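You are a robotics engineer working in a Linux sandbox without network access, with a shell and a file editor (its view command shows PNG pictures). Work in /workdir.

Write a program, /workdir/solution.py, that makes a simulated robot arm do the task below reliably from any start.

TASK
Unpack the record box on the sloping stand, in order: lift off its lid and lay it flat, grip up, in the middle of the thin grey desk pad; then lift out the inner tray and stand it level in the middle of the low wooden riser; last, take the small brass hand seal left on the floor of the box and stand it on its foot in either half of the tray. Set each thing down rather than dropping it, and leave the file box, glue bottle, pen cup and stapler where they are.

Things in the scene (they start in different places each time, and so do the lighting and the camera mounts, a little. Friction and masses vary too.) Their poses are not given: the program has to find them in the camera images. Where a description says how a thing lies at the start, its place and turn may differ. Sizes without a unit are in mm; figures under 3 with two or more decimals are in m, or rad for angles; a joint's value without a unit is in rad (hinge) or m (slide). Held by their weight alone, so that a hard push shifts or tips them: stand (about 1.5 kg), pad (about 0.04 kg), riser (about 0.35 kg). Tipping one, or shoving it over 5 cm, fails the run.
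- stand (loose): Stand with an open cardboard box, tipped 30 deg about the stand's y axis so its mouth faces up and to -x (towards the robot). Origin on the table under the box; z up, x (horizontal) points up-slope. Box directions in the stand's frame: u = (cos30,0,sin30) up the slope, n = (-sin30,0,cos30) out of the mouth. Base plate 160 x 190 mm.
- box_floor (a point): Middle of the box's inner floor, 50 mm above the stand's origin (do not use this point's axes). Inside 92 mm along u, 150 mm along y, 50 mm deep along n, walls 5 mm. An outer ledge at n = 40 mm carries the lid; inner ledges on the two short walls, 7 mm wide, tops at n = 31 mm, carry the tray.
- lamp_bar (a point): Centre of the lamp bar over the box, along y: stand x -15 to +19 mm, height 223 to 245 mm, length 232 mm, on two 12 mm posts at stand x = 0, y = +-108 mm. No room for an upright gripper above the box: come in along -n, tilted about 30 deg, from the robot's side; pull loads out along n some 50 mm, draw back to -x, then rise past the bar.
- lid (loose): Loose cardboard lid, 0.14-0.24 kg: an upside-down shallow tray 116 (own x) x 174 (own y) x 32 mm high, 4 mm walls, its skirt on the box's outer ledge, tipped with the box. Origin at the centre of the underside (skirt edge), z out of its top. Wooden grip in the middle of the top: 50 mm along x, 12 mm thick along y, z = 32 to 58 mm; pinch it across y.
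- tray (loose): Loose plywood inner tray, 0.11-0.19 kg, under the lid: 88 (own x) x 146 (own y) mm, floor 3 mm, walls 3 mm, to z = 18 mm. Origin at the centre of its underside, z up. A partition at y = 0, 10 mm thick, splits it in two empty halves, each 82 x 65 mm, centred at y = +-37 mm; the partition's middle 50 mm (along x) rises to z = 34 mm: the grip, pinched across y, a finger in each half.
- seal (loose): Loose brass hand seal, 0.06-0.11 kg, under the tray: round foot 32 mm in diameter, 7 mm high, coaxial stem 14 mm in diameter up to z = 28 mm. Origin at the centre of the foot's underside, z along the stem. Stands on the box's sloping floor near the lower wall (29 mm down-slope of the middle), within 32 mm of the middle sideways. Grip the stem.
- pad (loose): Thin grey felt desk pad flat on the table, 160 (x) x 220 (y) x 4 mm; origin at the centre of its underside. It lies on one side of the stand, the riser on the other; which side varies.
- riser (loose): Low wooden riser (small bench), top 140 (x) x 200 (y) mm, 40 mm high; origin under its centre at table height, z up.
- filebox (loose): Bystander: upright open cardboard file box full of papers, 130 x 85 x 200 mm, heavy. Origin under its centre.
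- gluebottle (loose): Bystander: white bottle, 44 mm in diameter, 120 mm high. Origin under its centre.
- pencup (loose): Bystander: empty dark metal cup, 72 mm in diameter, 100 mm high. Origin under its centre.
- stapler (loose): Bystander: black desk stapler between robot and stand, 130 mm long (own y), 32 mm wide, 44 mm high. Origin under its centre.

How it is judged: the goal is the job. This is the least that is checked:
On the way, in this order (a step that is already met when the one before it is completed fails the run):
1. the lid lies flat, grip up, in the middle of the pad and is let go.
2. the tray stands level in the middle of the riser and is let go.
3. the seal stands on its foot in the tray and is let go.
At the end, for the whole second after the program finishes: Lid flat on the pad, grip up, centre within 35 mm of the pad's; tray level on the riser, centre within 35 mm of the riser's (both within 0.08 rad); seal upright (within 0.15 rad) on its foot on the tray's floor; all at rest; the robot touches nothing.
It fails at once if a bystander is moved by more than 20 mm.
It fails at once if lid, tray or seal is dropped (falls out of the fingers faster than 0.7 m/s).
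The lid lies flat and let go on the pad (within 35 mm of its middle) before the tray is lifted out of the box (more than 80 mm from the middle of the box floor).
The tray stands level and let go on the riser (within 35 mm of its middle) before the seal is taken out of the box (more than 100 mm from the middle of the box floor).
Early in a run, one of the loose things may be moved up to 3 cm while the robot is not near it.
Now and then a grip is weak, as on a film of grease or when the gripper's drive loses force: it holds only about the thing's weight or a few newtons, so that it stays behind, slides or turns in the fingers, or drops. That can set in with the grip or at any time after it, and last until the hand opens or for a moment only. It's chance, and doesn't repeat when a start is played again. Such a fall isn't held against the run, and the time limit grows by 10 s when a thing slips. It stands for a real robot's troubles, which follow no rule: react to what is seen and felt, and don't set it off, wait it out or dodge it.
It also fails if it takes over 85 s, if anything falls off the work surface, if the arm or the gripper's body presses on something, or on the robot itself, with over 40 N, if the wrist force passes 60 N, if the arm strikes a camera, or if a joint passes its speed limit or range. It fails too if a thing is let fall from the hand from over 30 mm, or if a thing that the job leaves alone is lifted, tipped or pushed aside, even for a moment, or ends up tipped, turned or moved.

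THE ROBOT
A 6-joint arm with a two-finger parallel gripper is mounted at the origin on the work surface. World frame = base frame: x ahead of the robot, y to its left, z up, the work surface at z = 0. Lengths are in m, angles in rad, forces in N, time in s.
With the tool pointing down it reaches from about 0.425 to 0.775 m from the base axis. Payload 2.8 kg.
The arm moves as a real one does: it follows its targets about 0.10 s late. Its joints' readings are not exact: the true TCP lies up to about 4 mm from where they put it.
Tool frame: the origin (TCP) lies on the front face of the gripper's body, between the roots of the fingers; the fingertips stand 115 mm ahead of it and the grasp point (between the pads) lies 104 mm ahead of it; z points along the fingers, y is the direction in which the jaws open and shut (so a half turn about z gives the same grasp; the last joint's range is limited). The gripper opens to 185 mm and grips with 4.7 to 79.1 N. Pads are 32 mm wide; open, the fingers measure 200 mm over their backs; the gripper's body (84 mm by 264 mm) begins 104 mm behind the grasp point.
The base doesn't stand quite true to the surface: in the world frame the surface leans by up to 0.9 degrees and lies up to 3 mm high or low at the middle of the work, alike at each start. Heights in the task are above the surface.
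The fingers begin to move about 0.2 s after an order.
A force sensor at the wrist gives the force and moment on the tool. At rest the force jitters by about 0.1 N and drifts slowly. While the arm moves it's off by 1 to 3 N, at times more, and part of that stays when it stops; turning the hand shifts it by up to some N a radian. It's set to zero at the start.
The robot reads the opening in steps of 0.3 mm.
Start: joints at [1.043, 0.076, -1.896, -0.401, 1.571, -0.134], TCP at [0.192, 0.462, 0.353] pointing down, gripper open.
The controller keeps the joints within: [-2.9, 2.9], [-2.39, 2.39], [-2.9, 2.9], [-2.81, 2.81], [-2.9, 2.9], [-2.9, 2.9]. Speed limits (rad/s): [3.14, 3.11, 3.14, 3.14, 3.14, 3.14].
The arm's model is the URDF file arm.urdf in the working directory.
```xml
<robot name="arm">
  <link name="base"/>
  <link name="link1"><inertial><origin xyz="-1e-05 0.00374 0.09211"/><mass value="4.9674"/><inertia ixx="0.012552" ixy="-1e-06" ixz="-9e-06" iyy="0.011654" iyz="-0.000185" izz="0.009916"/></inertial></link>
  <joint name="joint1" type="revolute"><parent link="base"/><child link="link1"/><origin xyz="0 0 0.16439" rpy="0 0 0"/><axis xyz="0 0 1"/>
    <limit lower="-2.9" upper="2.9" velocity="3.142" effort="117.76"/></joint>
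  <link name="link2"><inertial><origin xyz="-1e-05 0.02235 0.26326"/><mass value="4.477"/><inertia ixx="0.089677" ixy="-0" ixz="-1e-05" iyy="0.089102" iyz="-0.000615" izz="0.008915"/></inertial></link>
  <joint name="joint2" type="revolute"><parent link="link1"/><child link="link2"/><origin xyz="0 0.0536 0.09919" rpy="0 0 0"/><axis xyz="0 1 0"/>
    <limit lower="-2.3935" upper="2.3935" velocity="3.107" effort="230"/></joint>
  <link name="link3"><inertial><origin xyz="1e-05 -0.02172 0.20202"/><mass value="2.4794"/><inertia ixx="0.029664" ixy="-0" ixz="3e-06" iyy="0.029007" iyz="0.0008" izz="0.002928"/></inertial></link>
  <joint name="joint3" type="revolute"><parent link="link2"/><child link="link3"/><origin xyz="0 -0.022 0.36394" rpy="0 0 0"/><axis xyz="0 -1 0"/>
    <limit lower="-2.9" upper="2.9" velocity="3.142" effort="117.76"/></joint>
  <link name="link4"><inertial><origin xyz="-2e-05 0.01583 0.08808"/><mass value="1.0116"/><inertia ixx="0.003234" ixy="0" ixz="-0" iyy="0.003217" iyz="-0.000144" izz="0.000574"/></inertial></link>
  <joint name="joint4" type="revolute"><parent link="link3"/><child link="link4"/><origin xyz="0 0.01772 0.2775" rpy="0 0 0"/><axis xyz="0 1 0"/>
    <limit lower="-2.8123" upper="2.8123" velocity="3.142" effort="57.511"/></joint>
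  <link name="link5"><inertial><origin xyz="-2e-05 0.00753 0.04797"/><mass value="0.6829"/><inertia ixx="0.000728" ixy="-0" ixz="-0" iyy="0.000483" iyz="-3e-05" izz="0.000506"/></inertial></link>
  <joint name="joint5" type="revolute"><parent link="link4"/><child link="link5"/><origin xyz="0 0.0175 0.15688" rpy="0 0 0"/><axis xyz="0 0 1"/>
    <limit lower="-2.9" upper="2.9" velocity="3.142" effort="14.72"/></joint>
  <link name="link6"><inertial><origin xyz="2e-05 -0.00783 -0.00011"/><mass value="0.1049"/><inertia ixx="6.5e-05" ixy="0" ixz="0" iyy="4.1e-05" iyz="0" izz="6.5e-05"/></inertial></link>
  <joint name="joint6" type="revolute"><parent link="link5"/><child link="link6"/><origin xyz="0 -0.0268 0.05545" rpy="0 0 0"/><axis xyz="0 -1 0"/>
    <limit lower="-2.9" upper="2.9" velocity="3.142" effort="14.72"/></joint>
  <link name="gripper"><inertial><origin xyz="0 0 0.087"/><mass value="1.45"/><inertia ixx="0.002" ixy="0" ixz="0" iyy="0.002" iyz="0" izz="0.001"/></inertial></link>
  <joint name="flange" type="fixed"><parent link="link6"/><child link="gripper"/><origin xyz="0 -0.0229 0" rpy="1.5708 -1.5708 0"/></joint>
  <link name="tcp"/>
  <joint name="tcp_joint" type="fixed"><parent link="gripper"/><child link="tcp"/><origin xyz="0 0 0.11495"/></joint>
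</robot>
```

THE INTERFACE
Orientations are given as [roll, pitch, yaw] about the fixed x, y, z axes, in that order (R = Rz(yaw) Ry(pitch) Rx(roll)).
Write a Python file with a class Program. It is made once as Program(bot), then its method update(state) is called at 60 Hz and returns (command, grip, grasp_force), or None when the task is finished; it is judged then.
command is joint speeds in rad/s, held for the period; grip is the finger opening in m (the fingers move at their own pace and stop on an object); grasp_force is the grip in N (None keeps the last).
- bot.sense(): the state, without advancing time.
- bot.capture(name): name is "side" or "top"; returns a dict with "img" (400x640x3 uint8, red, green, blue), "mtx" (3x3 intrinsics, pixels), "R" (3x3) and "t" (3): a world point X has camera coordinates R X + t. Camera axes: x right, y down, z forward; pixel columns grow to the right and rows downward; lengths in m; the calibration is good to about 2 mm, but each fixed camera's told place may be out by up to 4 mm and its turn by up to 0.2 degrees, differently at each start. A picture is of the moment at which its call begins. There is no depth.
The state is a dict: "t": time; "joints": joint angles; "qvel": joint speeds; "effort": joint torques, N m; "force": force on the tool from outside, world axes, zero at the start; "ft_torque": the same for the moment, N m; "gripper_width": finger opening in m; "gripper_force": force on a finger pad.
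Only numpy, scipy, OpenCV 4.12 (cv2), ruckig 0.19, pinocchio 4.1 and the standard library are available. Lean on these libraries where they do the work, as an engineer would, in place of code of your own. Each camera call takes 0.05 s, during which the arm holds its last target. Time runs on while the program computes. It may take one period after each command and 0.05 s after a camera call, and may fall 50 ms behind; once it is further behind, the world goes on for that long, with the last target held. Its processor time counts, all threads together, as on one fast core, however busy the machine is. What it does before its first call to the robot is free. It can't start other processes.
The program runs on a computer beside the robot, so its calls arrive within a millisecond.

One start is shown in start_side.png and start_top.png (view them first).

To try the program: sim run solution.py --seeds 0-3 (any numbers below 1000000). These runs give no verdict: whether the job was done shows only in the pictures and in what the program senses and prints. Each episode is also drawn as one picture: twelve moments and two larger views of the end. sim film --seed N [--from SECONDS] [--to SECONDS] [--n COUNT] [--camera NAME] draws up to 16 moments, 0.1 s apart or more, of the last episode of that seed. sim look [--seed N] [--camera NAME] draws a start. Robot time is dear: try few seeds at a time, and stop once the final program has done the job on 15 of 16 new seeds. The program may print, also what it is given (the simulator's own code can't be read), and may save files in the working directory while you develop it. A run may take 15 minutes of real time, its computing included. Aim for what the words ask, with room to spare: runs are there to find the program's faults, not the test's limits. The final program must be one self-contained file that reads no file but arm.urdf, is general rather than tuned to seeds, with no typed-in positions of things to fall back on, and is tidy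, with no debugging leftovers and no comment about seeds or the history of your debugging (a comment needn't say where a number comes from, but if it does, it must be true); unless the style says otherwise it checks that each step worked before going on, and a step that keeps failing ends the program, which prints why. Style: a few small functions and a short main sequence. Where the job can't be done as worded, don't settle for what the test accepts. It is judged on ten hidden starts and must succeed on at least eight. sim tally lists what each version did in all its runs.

View /workdir/start_side.png

View /workdir/start_top.png

```bash
cd /workdir; ls -la; sim --help; cat arm.urdf | head -50; nproc; python3 -V; python3 -c "import matplotlib; print(matplotlib.__version__)"
```

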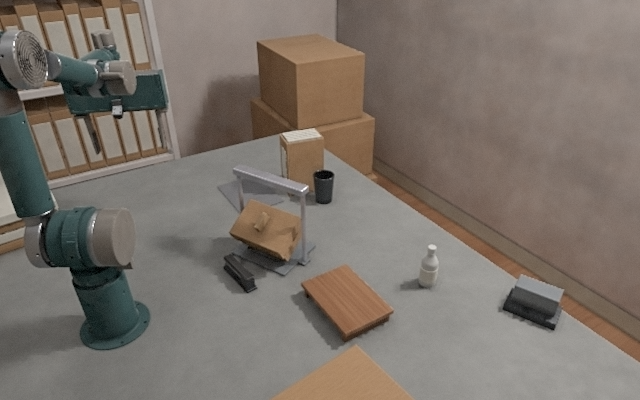

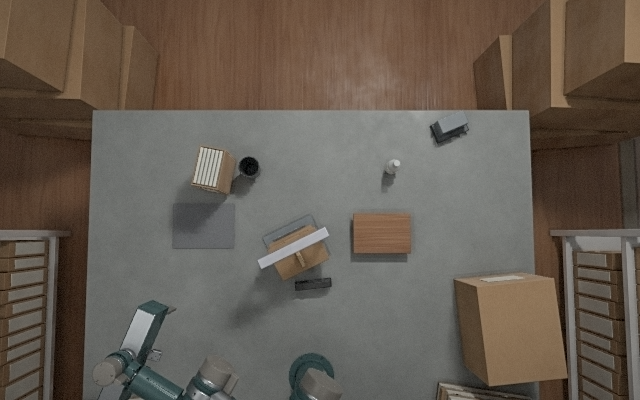

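```text
total 684
drwxr-xr-x  3 agent agent   4096 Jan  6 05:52 .
drwxr-xr-x 23 root  root    4096 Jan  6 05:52 ..
-rw-r--r--  1 agent agent   3038 Jan  1  1970 arm.urdf
drwxr-xr-x  2 agent agent   4096 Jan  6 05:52 pics
-rw-r--r--  1 agent agent 336031 Jan  1  1970 start_side.png
-rw-r--r--  1 agent agent 343386 Jan  1  1970 start_top.png
usage: sim [-h] {run,look,film,tally} ...

positional arguments:
  {run,look,film,tally}

options:
  -h, --help            show this help message and exit
<robot name="arm">
  <link name="base"/>
  <link name="link1"><inertial><origin xyz="-1e-05 0.00374 0.09211"/><mass value="4.9674"/><inertia ixx="0.012552" ixy="-1e-06" ixz="-9e-06" iyy="0.011654" iyz="-0.000185" izz="0.009916"/></inertial></link>
  <joint name="joint1" type="revolute"><parent link="base"/><child link="link1"/><origin xyz="0 0 0.16439" rpy="0 0 0"/><axis xyz="0 0 1"/>
    <limit lower="-2.9" upper="2.9" velocity="3.142" effort="117.76"/></joint>
  <link name="link2"><inertial><origin xyz="-1e-05 0.02235 0.26326"/><mass value="4.477"/><inertia ixx="0.089677" ixy="-0" ixz="-1e-05" iyy="0.089102" iyz="-0.000615" izz="0.008915"/></inertial></link>
  <joint name="joint2" type="revolute"><parent link="link1"/><child link="link2"/><origin xyz="0 0.0536 0.09919" rpy="0 0 0"/><axis xyz="0 1 0"/>
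    <limit lower="-2.3935" upper="2.3935" velocity="3.107" effort="230"/></joint>
  <link name="link3"><inertial><origin xyz="1e-05 -0.02172 0.20202"/><mass value="2.4794"/><inertia ixx="0.029664" ixy="-0" ixz="3e-06" iyy="0.029007" iyz="0.0008" izz="0.002928"/></inertial></link>
  <joint name="joint3" type="revolute"><parent link="link2"/><child link="link3"/><origin xyz="0 -0.022 0.36394" rpy="0 0 0"/><axis xyz="0 -1 0"/>
    <limit lower="-2.9" upper="2.9" velocity="3.142" effort="117.76"/></joint>
  <link name="link4"><inertial><origin xyz="-2e-05 0.01583 0.08808"/><mass value="1.0116"/><inertia ixx="0.003234" ixy="0" ixz="-0" iyy="0.003217" iyz="-0.000144" izz="0.000574"/></inertial></link>
  <joint name="joint4" type="revolute"><parent link="link3"/><child link="link4"/><origin xyz="0 0.01772 0.2775" rpy="0 0 0"/><axis xyz="0 1 0"/>
    <limit lower="-2.8123" upper="2.8123" velocity="3.142" effort="57.511"/></joint>
  <link name="link5"><inertial><origin xyz="-2e-05 0.00753 0.04797"/><mass value="0.6829"/><inertia ixx="0.000728" ixy="-0" ixz="-0" iyy="0.000483" iyz="-3e-05" izz="0.000506"/></inertial></link>
  <joint name="joint5" type="revolute"><parent link="link4"/><child link="link5"/><origin xyz="0 0.0175 0.15688" rpy="0 0 0"/><axis xyz="0 0 1"/>
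    <limit lower="-2.9" upper="2.9" velocity="3.142" effort="14.72"/></joint>
  <link name="link6"><inertial><origin xyz="2e-05 -0.00783 -0.00011"/><mass value="0.1049"/><inertia ixx="6.5e-05" ixy="0" ixz="0" iyy="4.1e-05" iyz="0" izz="6.5e-05"/></inertial></link>
  <joint name="joint6" type="revolute"><parent link="link5"/><child link="link6"/><origin xyz="0 -0.0268 0.05545" rpy="0 0 0"/><axis xyz="0 -1 0"/>
    <limit lower="-2.9" upper="2.9" velocity="3.142" effort="14.72"/></joint>
  <link name="gripper"><inertial><origin xyz="0 0 0.087"/><mass value="1.45"/><inertia ixx="0.002" ixy="0" ixz="0" iyy="0.002" iyz="0" izz="0.001"/></inertial></link>
  <joint name="flange" type="fixed"><parent link="link6"/><child link="gripper"/><origin xyz="0 -0.0229 0" rpy="1.5708 -1.5708 0"/></joint>
  <link name="tcp"/>
  <joint name="tcp_joint" type="fixed"><parent link="gripper"/><child link="tcp"/><origin xyz="0 0 0.11495"/></joint>
</robot>4
Python 3.13.15
Traceback (most recent call last):
  File "<string>", line 1, in <module>
    import matplotlib; print(matplotlib.__version__)
    ^^^^^^^^^^^^^^^^^
ModuleNotFoundError: No module named 'matplotlib'
```

```bash
cd /workdir; for c in run look film tally; do sim $c --help; done; ls pics; sim tally
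```

```text
usage: sim run [-h] [--seeds SEEDS] [--film] program

positional arguments:
  program

options:
  -h, --help     show this help message and exit
  --seeds SEEDS
  --film
usage: sim look [-h] [--seed SEED] [--camera CAMERA]

options:
  -h, --help       show this help message and exit
  --seed SEED
  --camera CAMERA
usage: sim film [-h] [--seed SEED] [--from START] [--to STOP] [--n N]
                [--camera CAMERA]

options:
  -h, --help       show this help message and exit
  --seed SEED
  --from START
  --to STOP
  --n N
  --camera CAMERA
usage: sim tally [-h] [program]

positional arguments:
  program

options:
  -h, --help  show this help message and exit
no runs yet
```

```bash
cd /workdir; mkdir -p data dev; cat > dev/grab.py <<'E'
import numpy as np, pickle, glob, time
class Program:
    def __init__(s, bot):
        s.bot=bot
        n=len(glob.glob('data/g*.pkl'))
        d={'state':bot.sense()}
        for c in ('top','side'):
            d[c]=[bot.capture(c) for _ in range(3)]
        pickle.dump(d,open('data/g%03d.pkl'%n,'wb'))
        print(n,d['state'])
        for c in ('top','side'):
            k=d[c][0]; print(c,k['mtx'],k['R'],-k['R'].T@k['t'])
    def update(s,st): return None
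E
time sim run dev/grab.py --seeds 0-1; sim look --seed 2; ls pics data
```

```text
seed 0: ran (1.6 s)
  peaks (forces smoothed over 0.04 s; joint_speed as a share of its limit): {'wrist_N': 0.03, 'joint_speed': 0.0}
  printed:
    0 {'t': 0.0, 'joints': array([ 1.04300183,  0.07674548, -1.89644776, -0.4004745 ,  1.57080811,
           -0.13401489]), 'qvel': array([ 1.13367246e-03, -5.96441497e-04, -2.23514244e-03,  1.35975965e-04,
           -1.80156355e-03, -3.72577846e-05]), 'effort': array([-1.75911012e-01, -2.03883250e+01,  1.80591281e+01, -5.42162398e+00,
           -3.30438293e-02,  1.23353923e-02]), 'force': array([0., 0., 0.]), 'ft_torque': array([-7.86272751e-05, -1.10631088e-03,  6.69218957e-04]), 'gripper_force': 0.0, 'gripper_width': 0.18462}
    top [[438.50121662   0.         311.60712388]
     [  0.         438.50121662 201.36476786]
     [  0.           0.           1.        ]] [[-0.00593688 -0.99997582 -0.00362123]
     [-0.99703751  0.00619707 -0.07666684]
     [ 0.07668742  0.00315534 -0.99705019]] [ 0.49572143 -0.00541833  1.55949939]
    side [[458.56193835   0.         316.12215307]
     [  0.         458.56193835 202.83178554]
     [  0.           0.           1.        ]] [[ 8.37760668e-01 -5.46037413e-01 -4.55074718e-04]
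     [-2.74752654e-01 -4.20820136e-01 -8.64535362e-01]
     [ 4.71877148e-01  7.24398755e-01 -5.02571787e-01]] [ 0.0080505  -0.92109699  0.79208255]
seed 1: ran (1.6 s)
  peaks (forces smoothed over 0.04 s; joint_speed as a share of its limit): {'wrist_N': 0.03, 'joint_speed': 0.0}
  printed:
    0 {'t': 0.0, 'joints': array([ 1.0430088 ,  0.07675186, -1.89645748, -0.40048143,  1.57081007,
           -0.13399646]), 'qvel': array([-0.0003387 ,  0.00044148, -0.00192111,  0.0009335 ,  0.00229558,
            0.00182053]), 'effort': array([-1.69184218e-01, -2.04290019e+01,  1.80744810e+01, -5.41701727e+00,
            1.23441741e-03,  2.88141987e-02]), 'force': array([0., 0., 0.]), 'ft_torque': array([0.01282277, 0.00854802, 0.00483176]), 'gripper_force': 0.0, 'gripper_width': 0.18462}
    top [[438.50121662   0.         311.60712388]
     [  0.         438.50121662 201.36476786]
     [  0.           0.           1.        ]] [[-0.02022803 -0.99977    -0.00712571]
     [-0.996245    0.02075579 -0.0840541 ]
     [ 0.08418266  0.0053987  -0.99643571]] [0.48087709 0.00428168 1.58232087]
    side [[458.56193835   0.         316.12215307]
     [  0.         458.56193835 202.83178554]
     [  0.           0.           1.        ]] [[ 0.82767079 -0.56026602 -0.03260454]
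     [-0.31065896 -0.40899812 -0.85802771]
     [ 0.46738857  0.72029336 -0.51256746]] [ 0.00767905 -0.90663371  0.8063391 ]
2 run
picture: /workdir/pics/look_1.png
data:
g000.pkl

pics:
look_1.png

real	0m4.170s
user	0m0.038s
sys	0m0.000s
```

```bash
cd /workdir; rm data/*; cat > dev/grab.py <<'E'
import numpy as np, pickle, glob, time
class Program:
    def __init__(s, bot):
        s.bot=bot
        d={'state':bot.sense()}
        for c in ('top','side'):
            d[c]=[bot.capture(c) for _ in range(4)]
        n='%06d'%(abs(d['top'][0]['t'][0])*1e9%1e6)
        pickle.dump(d,open('data/g%s.pkl'%n,'wb'))
        print('ID',n)
    def update(s,st): return None
E
time sim run dev/grab.py --seeds 0-15 > log.txt; grep -E "^seed|ID" log.txt | paste - - | awk '{gsub(":","",$2); print $2,$NF}' | while read s n; do mv data/g$n.pkl data/s$s.pkl; done; ls data pics; tail -5 log.txt
```

View /workdir/pics/look_1.png

```text
data:
s0.pkl
s1.pkl
s10.pkl
s11.pkl
s12.pkl
s13.pkl
s14.pkl
s15.pkl
s2.pkl
s3.pkl
s4.pkl
s5.pkl
s6.pkl
s7.pkl
s8.pkl
s9.pkl

pics:
look_1.png
seed 15: ran (1.7 s)
  peaks (forces smoothed over 0.04 s; joint_speed as a share of its limit): {'wrist_N': 0.03, 'joint_speed': 0.0}
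  printed:
    ID 086049
16 run

real	0m22.144s
user	0m0.035s
sys	0m0.012s
```

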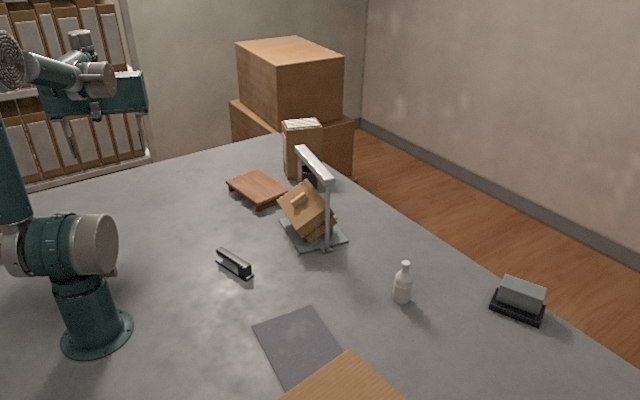

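```bash
cd /workdir; cat > dev/mont.py <<'E'
import pickle,cv2,numpy as np
T=[];S=[]
for i in range(16):
    d=pickle.load(open(f'data/s{i}.pkl','rb'))
    t=np.mean([k['img'] for k in d['top']],0).astype(np.uint8)[110:350,140:480,::-1]
    s=np.mean([k['img'] for k in d['side']],0).astype(np.uint8)[120:400,150:490,::-1]
    T.append(cv2.putText(cv2.resize(t,None,fx=1.4,fy=1.4,interpolation=cv2.INTER_CUBIC),str(i),(5,20),0,.7,(0,255,255),2))
    S.append(cv2.putText(cv2.resize(s,None,fx=1.4,fy=1.4,interpolation=cv2.INTER_CUBIC),str(i),(5,20),0,.7,(0,255,255),2))
for n,L in (('t',T),('s',S)):
    cv2.imwrite(f'pics/m_{n}.png',np.vstack([np.hstack(L[r*4:r*4+4]) for r in range(4)]))
d=pickle.load(open('data/s0.pkl','rb'))
a=np.array([k['img'] for k in d['top']],float); print(a.std(0,ddof=1).mean(), [np.abs(k['t']-d['top'][0]['t']).max() for k in d['top']])
E
python3 dev/mont.py
```

View /workdir/pics/m_t.png

View /workdir/pics/m_s.png

```text
2.1056653403040384 [np.float64(0.0), np.float64(0.0), np.float64(0.0), np.float64(0.0)]
```

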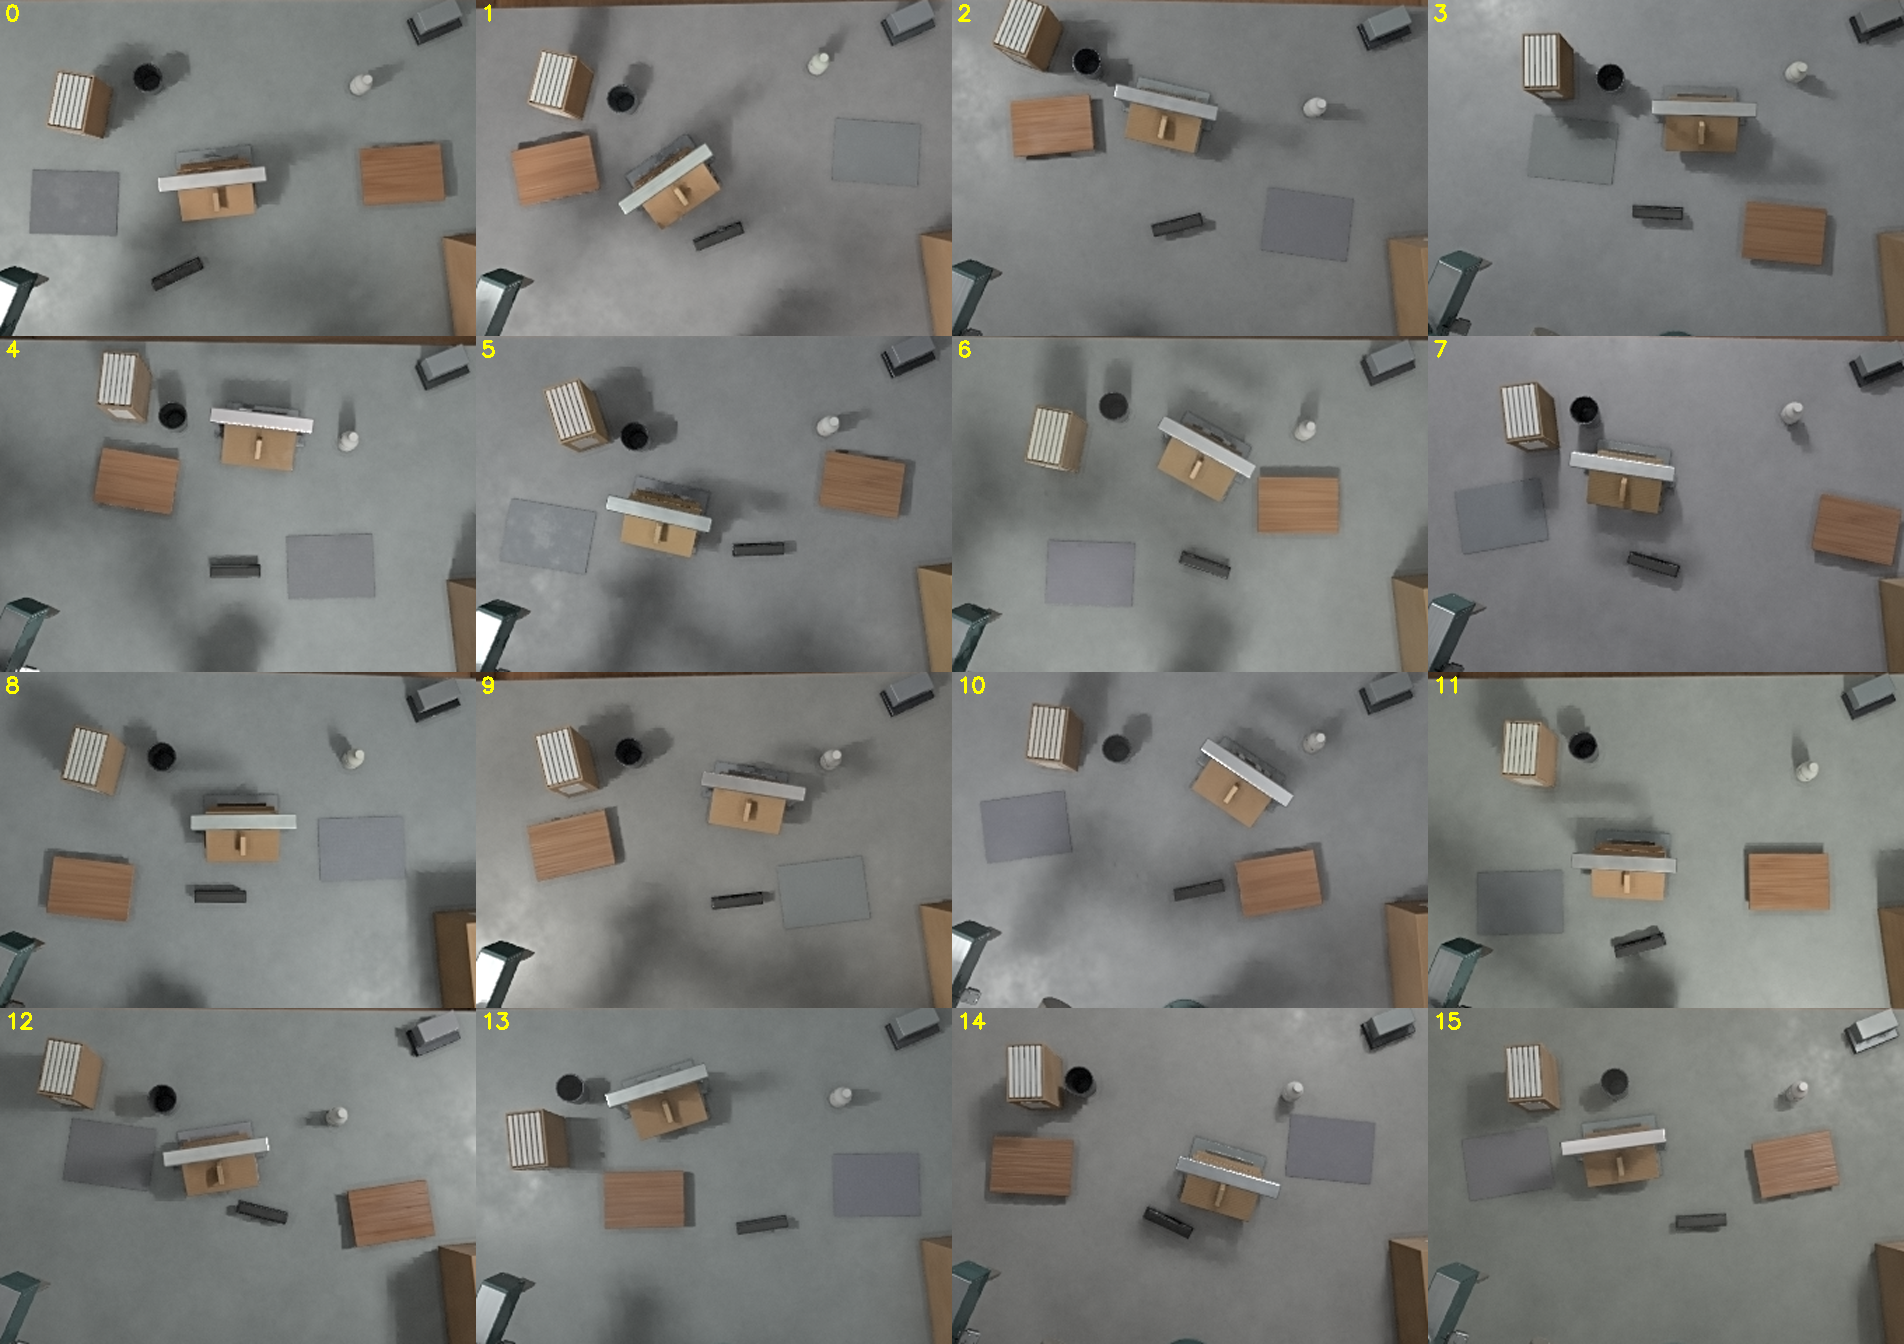

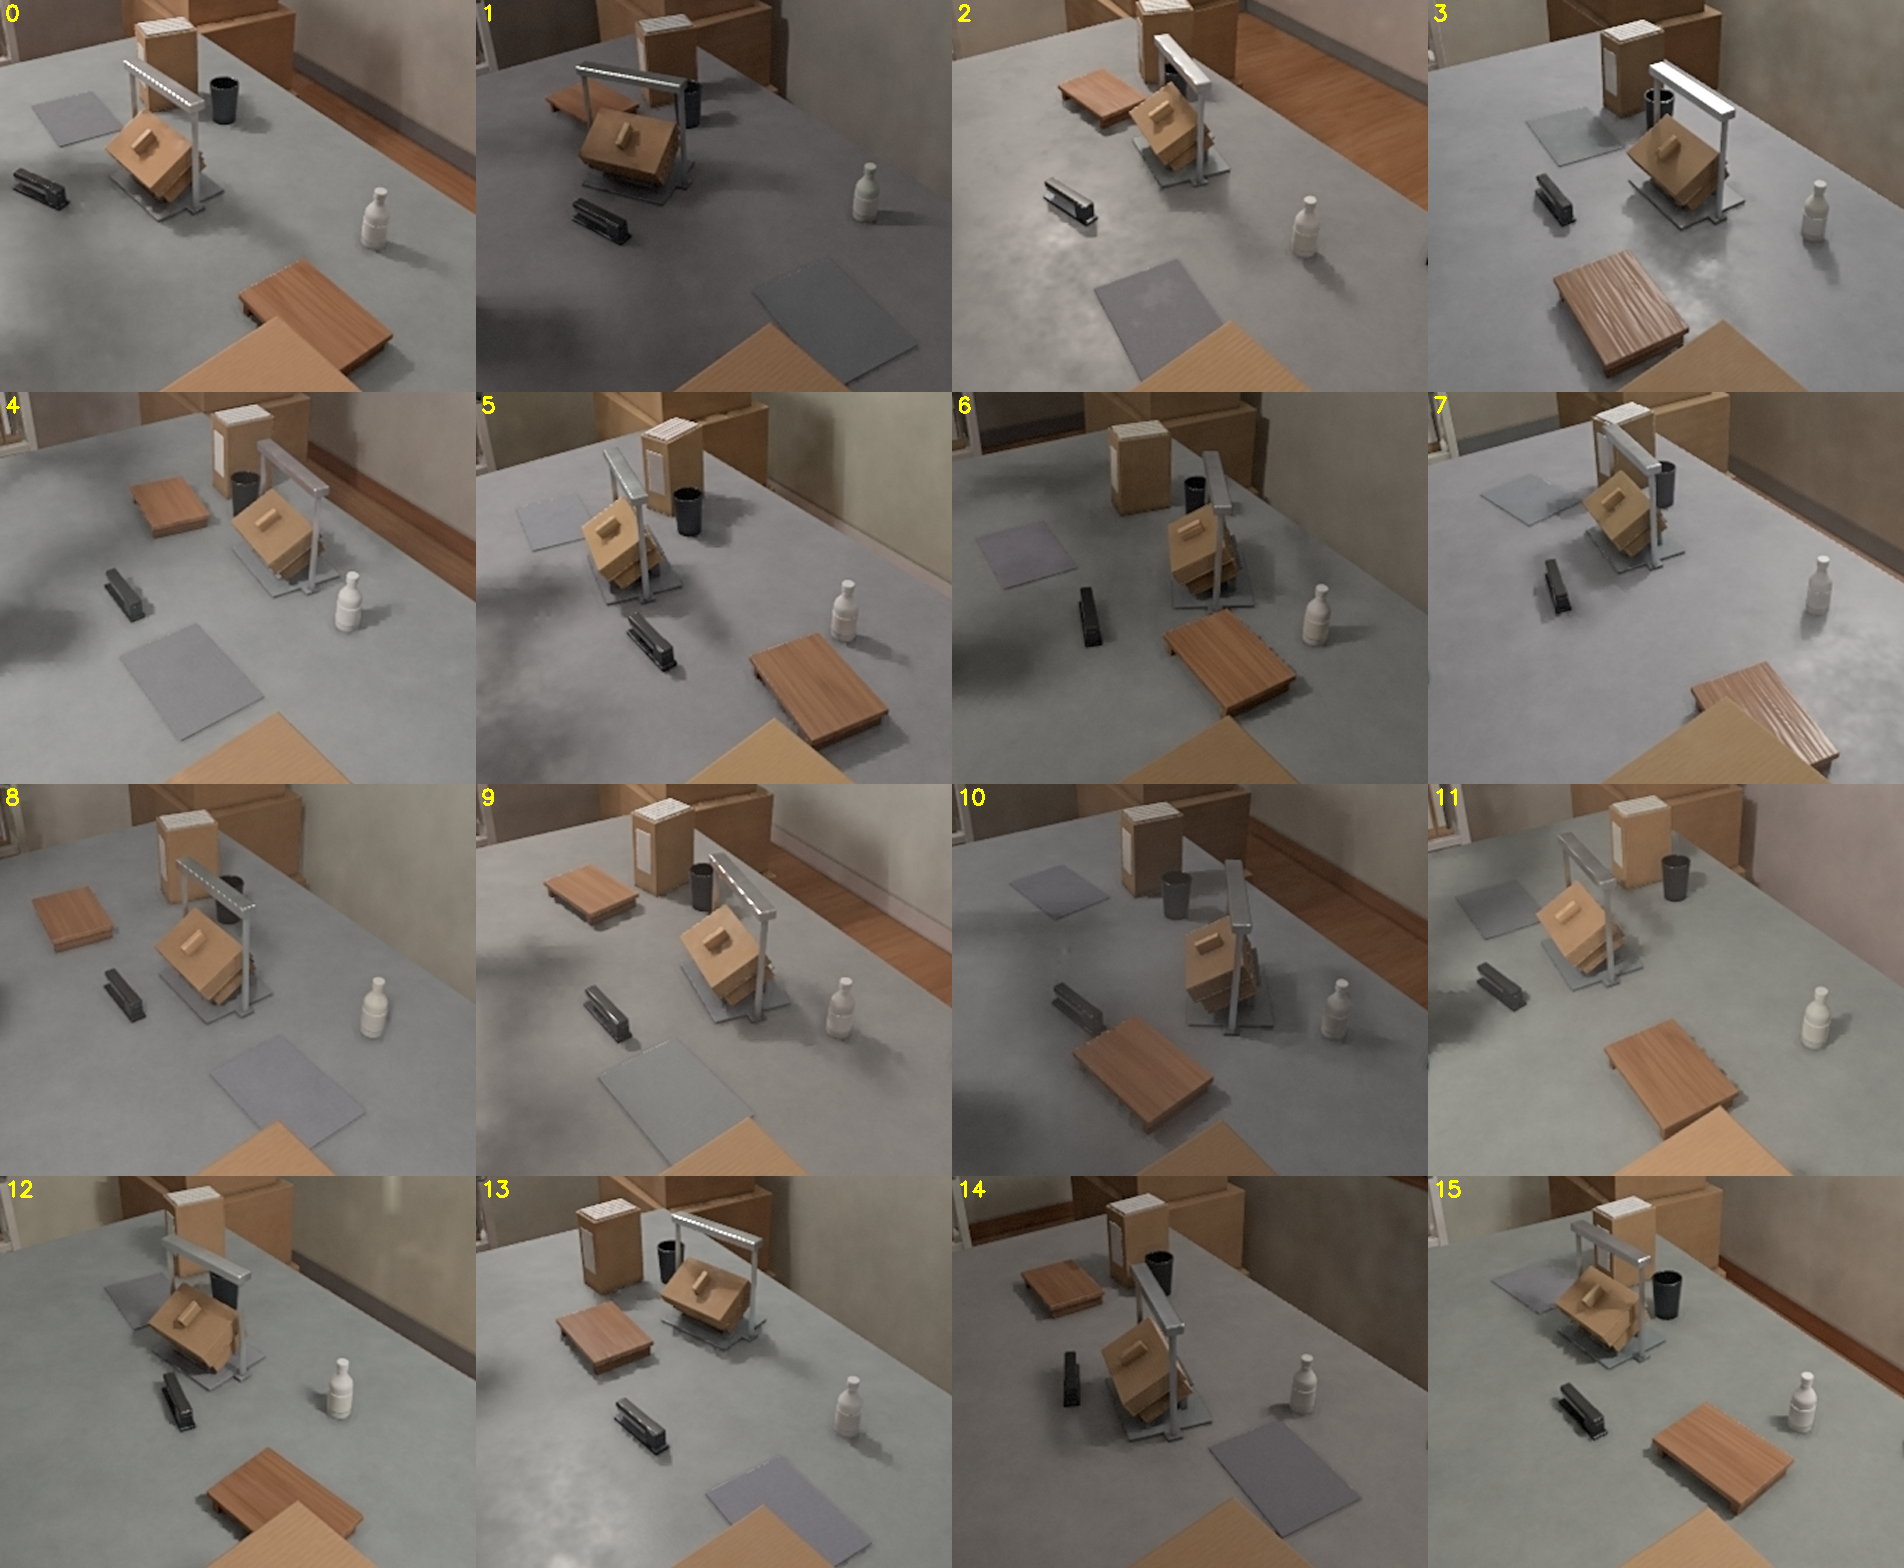

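```bash
cd /workdir; cat > dev/zoom.py <<'E'
import pickle,cv2,numpy as np
L=[]
for i,(a,b),(c,e) in ((0,(293,240),(265,235)),(1,(280,242),(258,215)),(10,(348,188),(345,255))):
    d=pickle.load(open(f'data/s{i}.pkl','rb'))
    t=np.mean([k['img'] for k in d['top']],0).astype(np.uint8)[b-50:b+50,a-50:a+50,::-1]
    s=np.mean([k['img'] for k in d['side']],0).astype(np.uint8)[e-70:e+60,c-65:c+65,::-1]
    L.append(np.vstack([cv2.resize(x,(650,650),interpolation=cv2.INTER_CUBIC) for x in (t,s)]))
cv2.imwrite('pics/z.png',np.hstack(L))
E
python3 dev/zoom.py
```

View /workdir/pics/z.png

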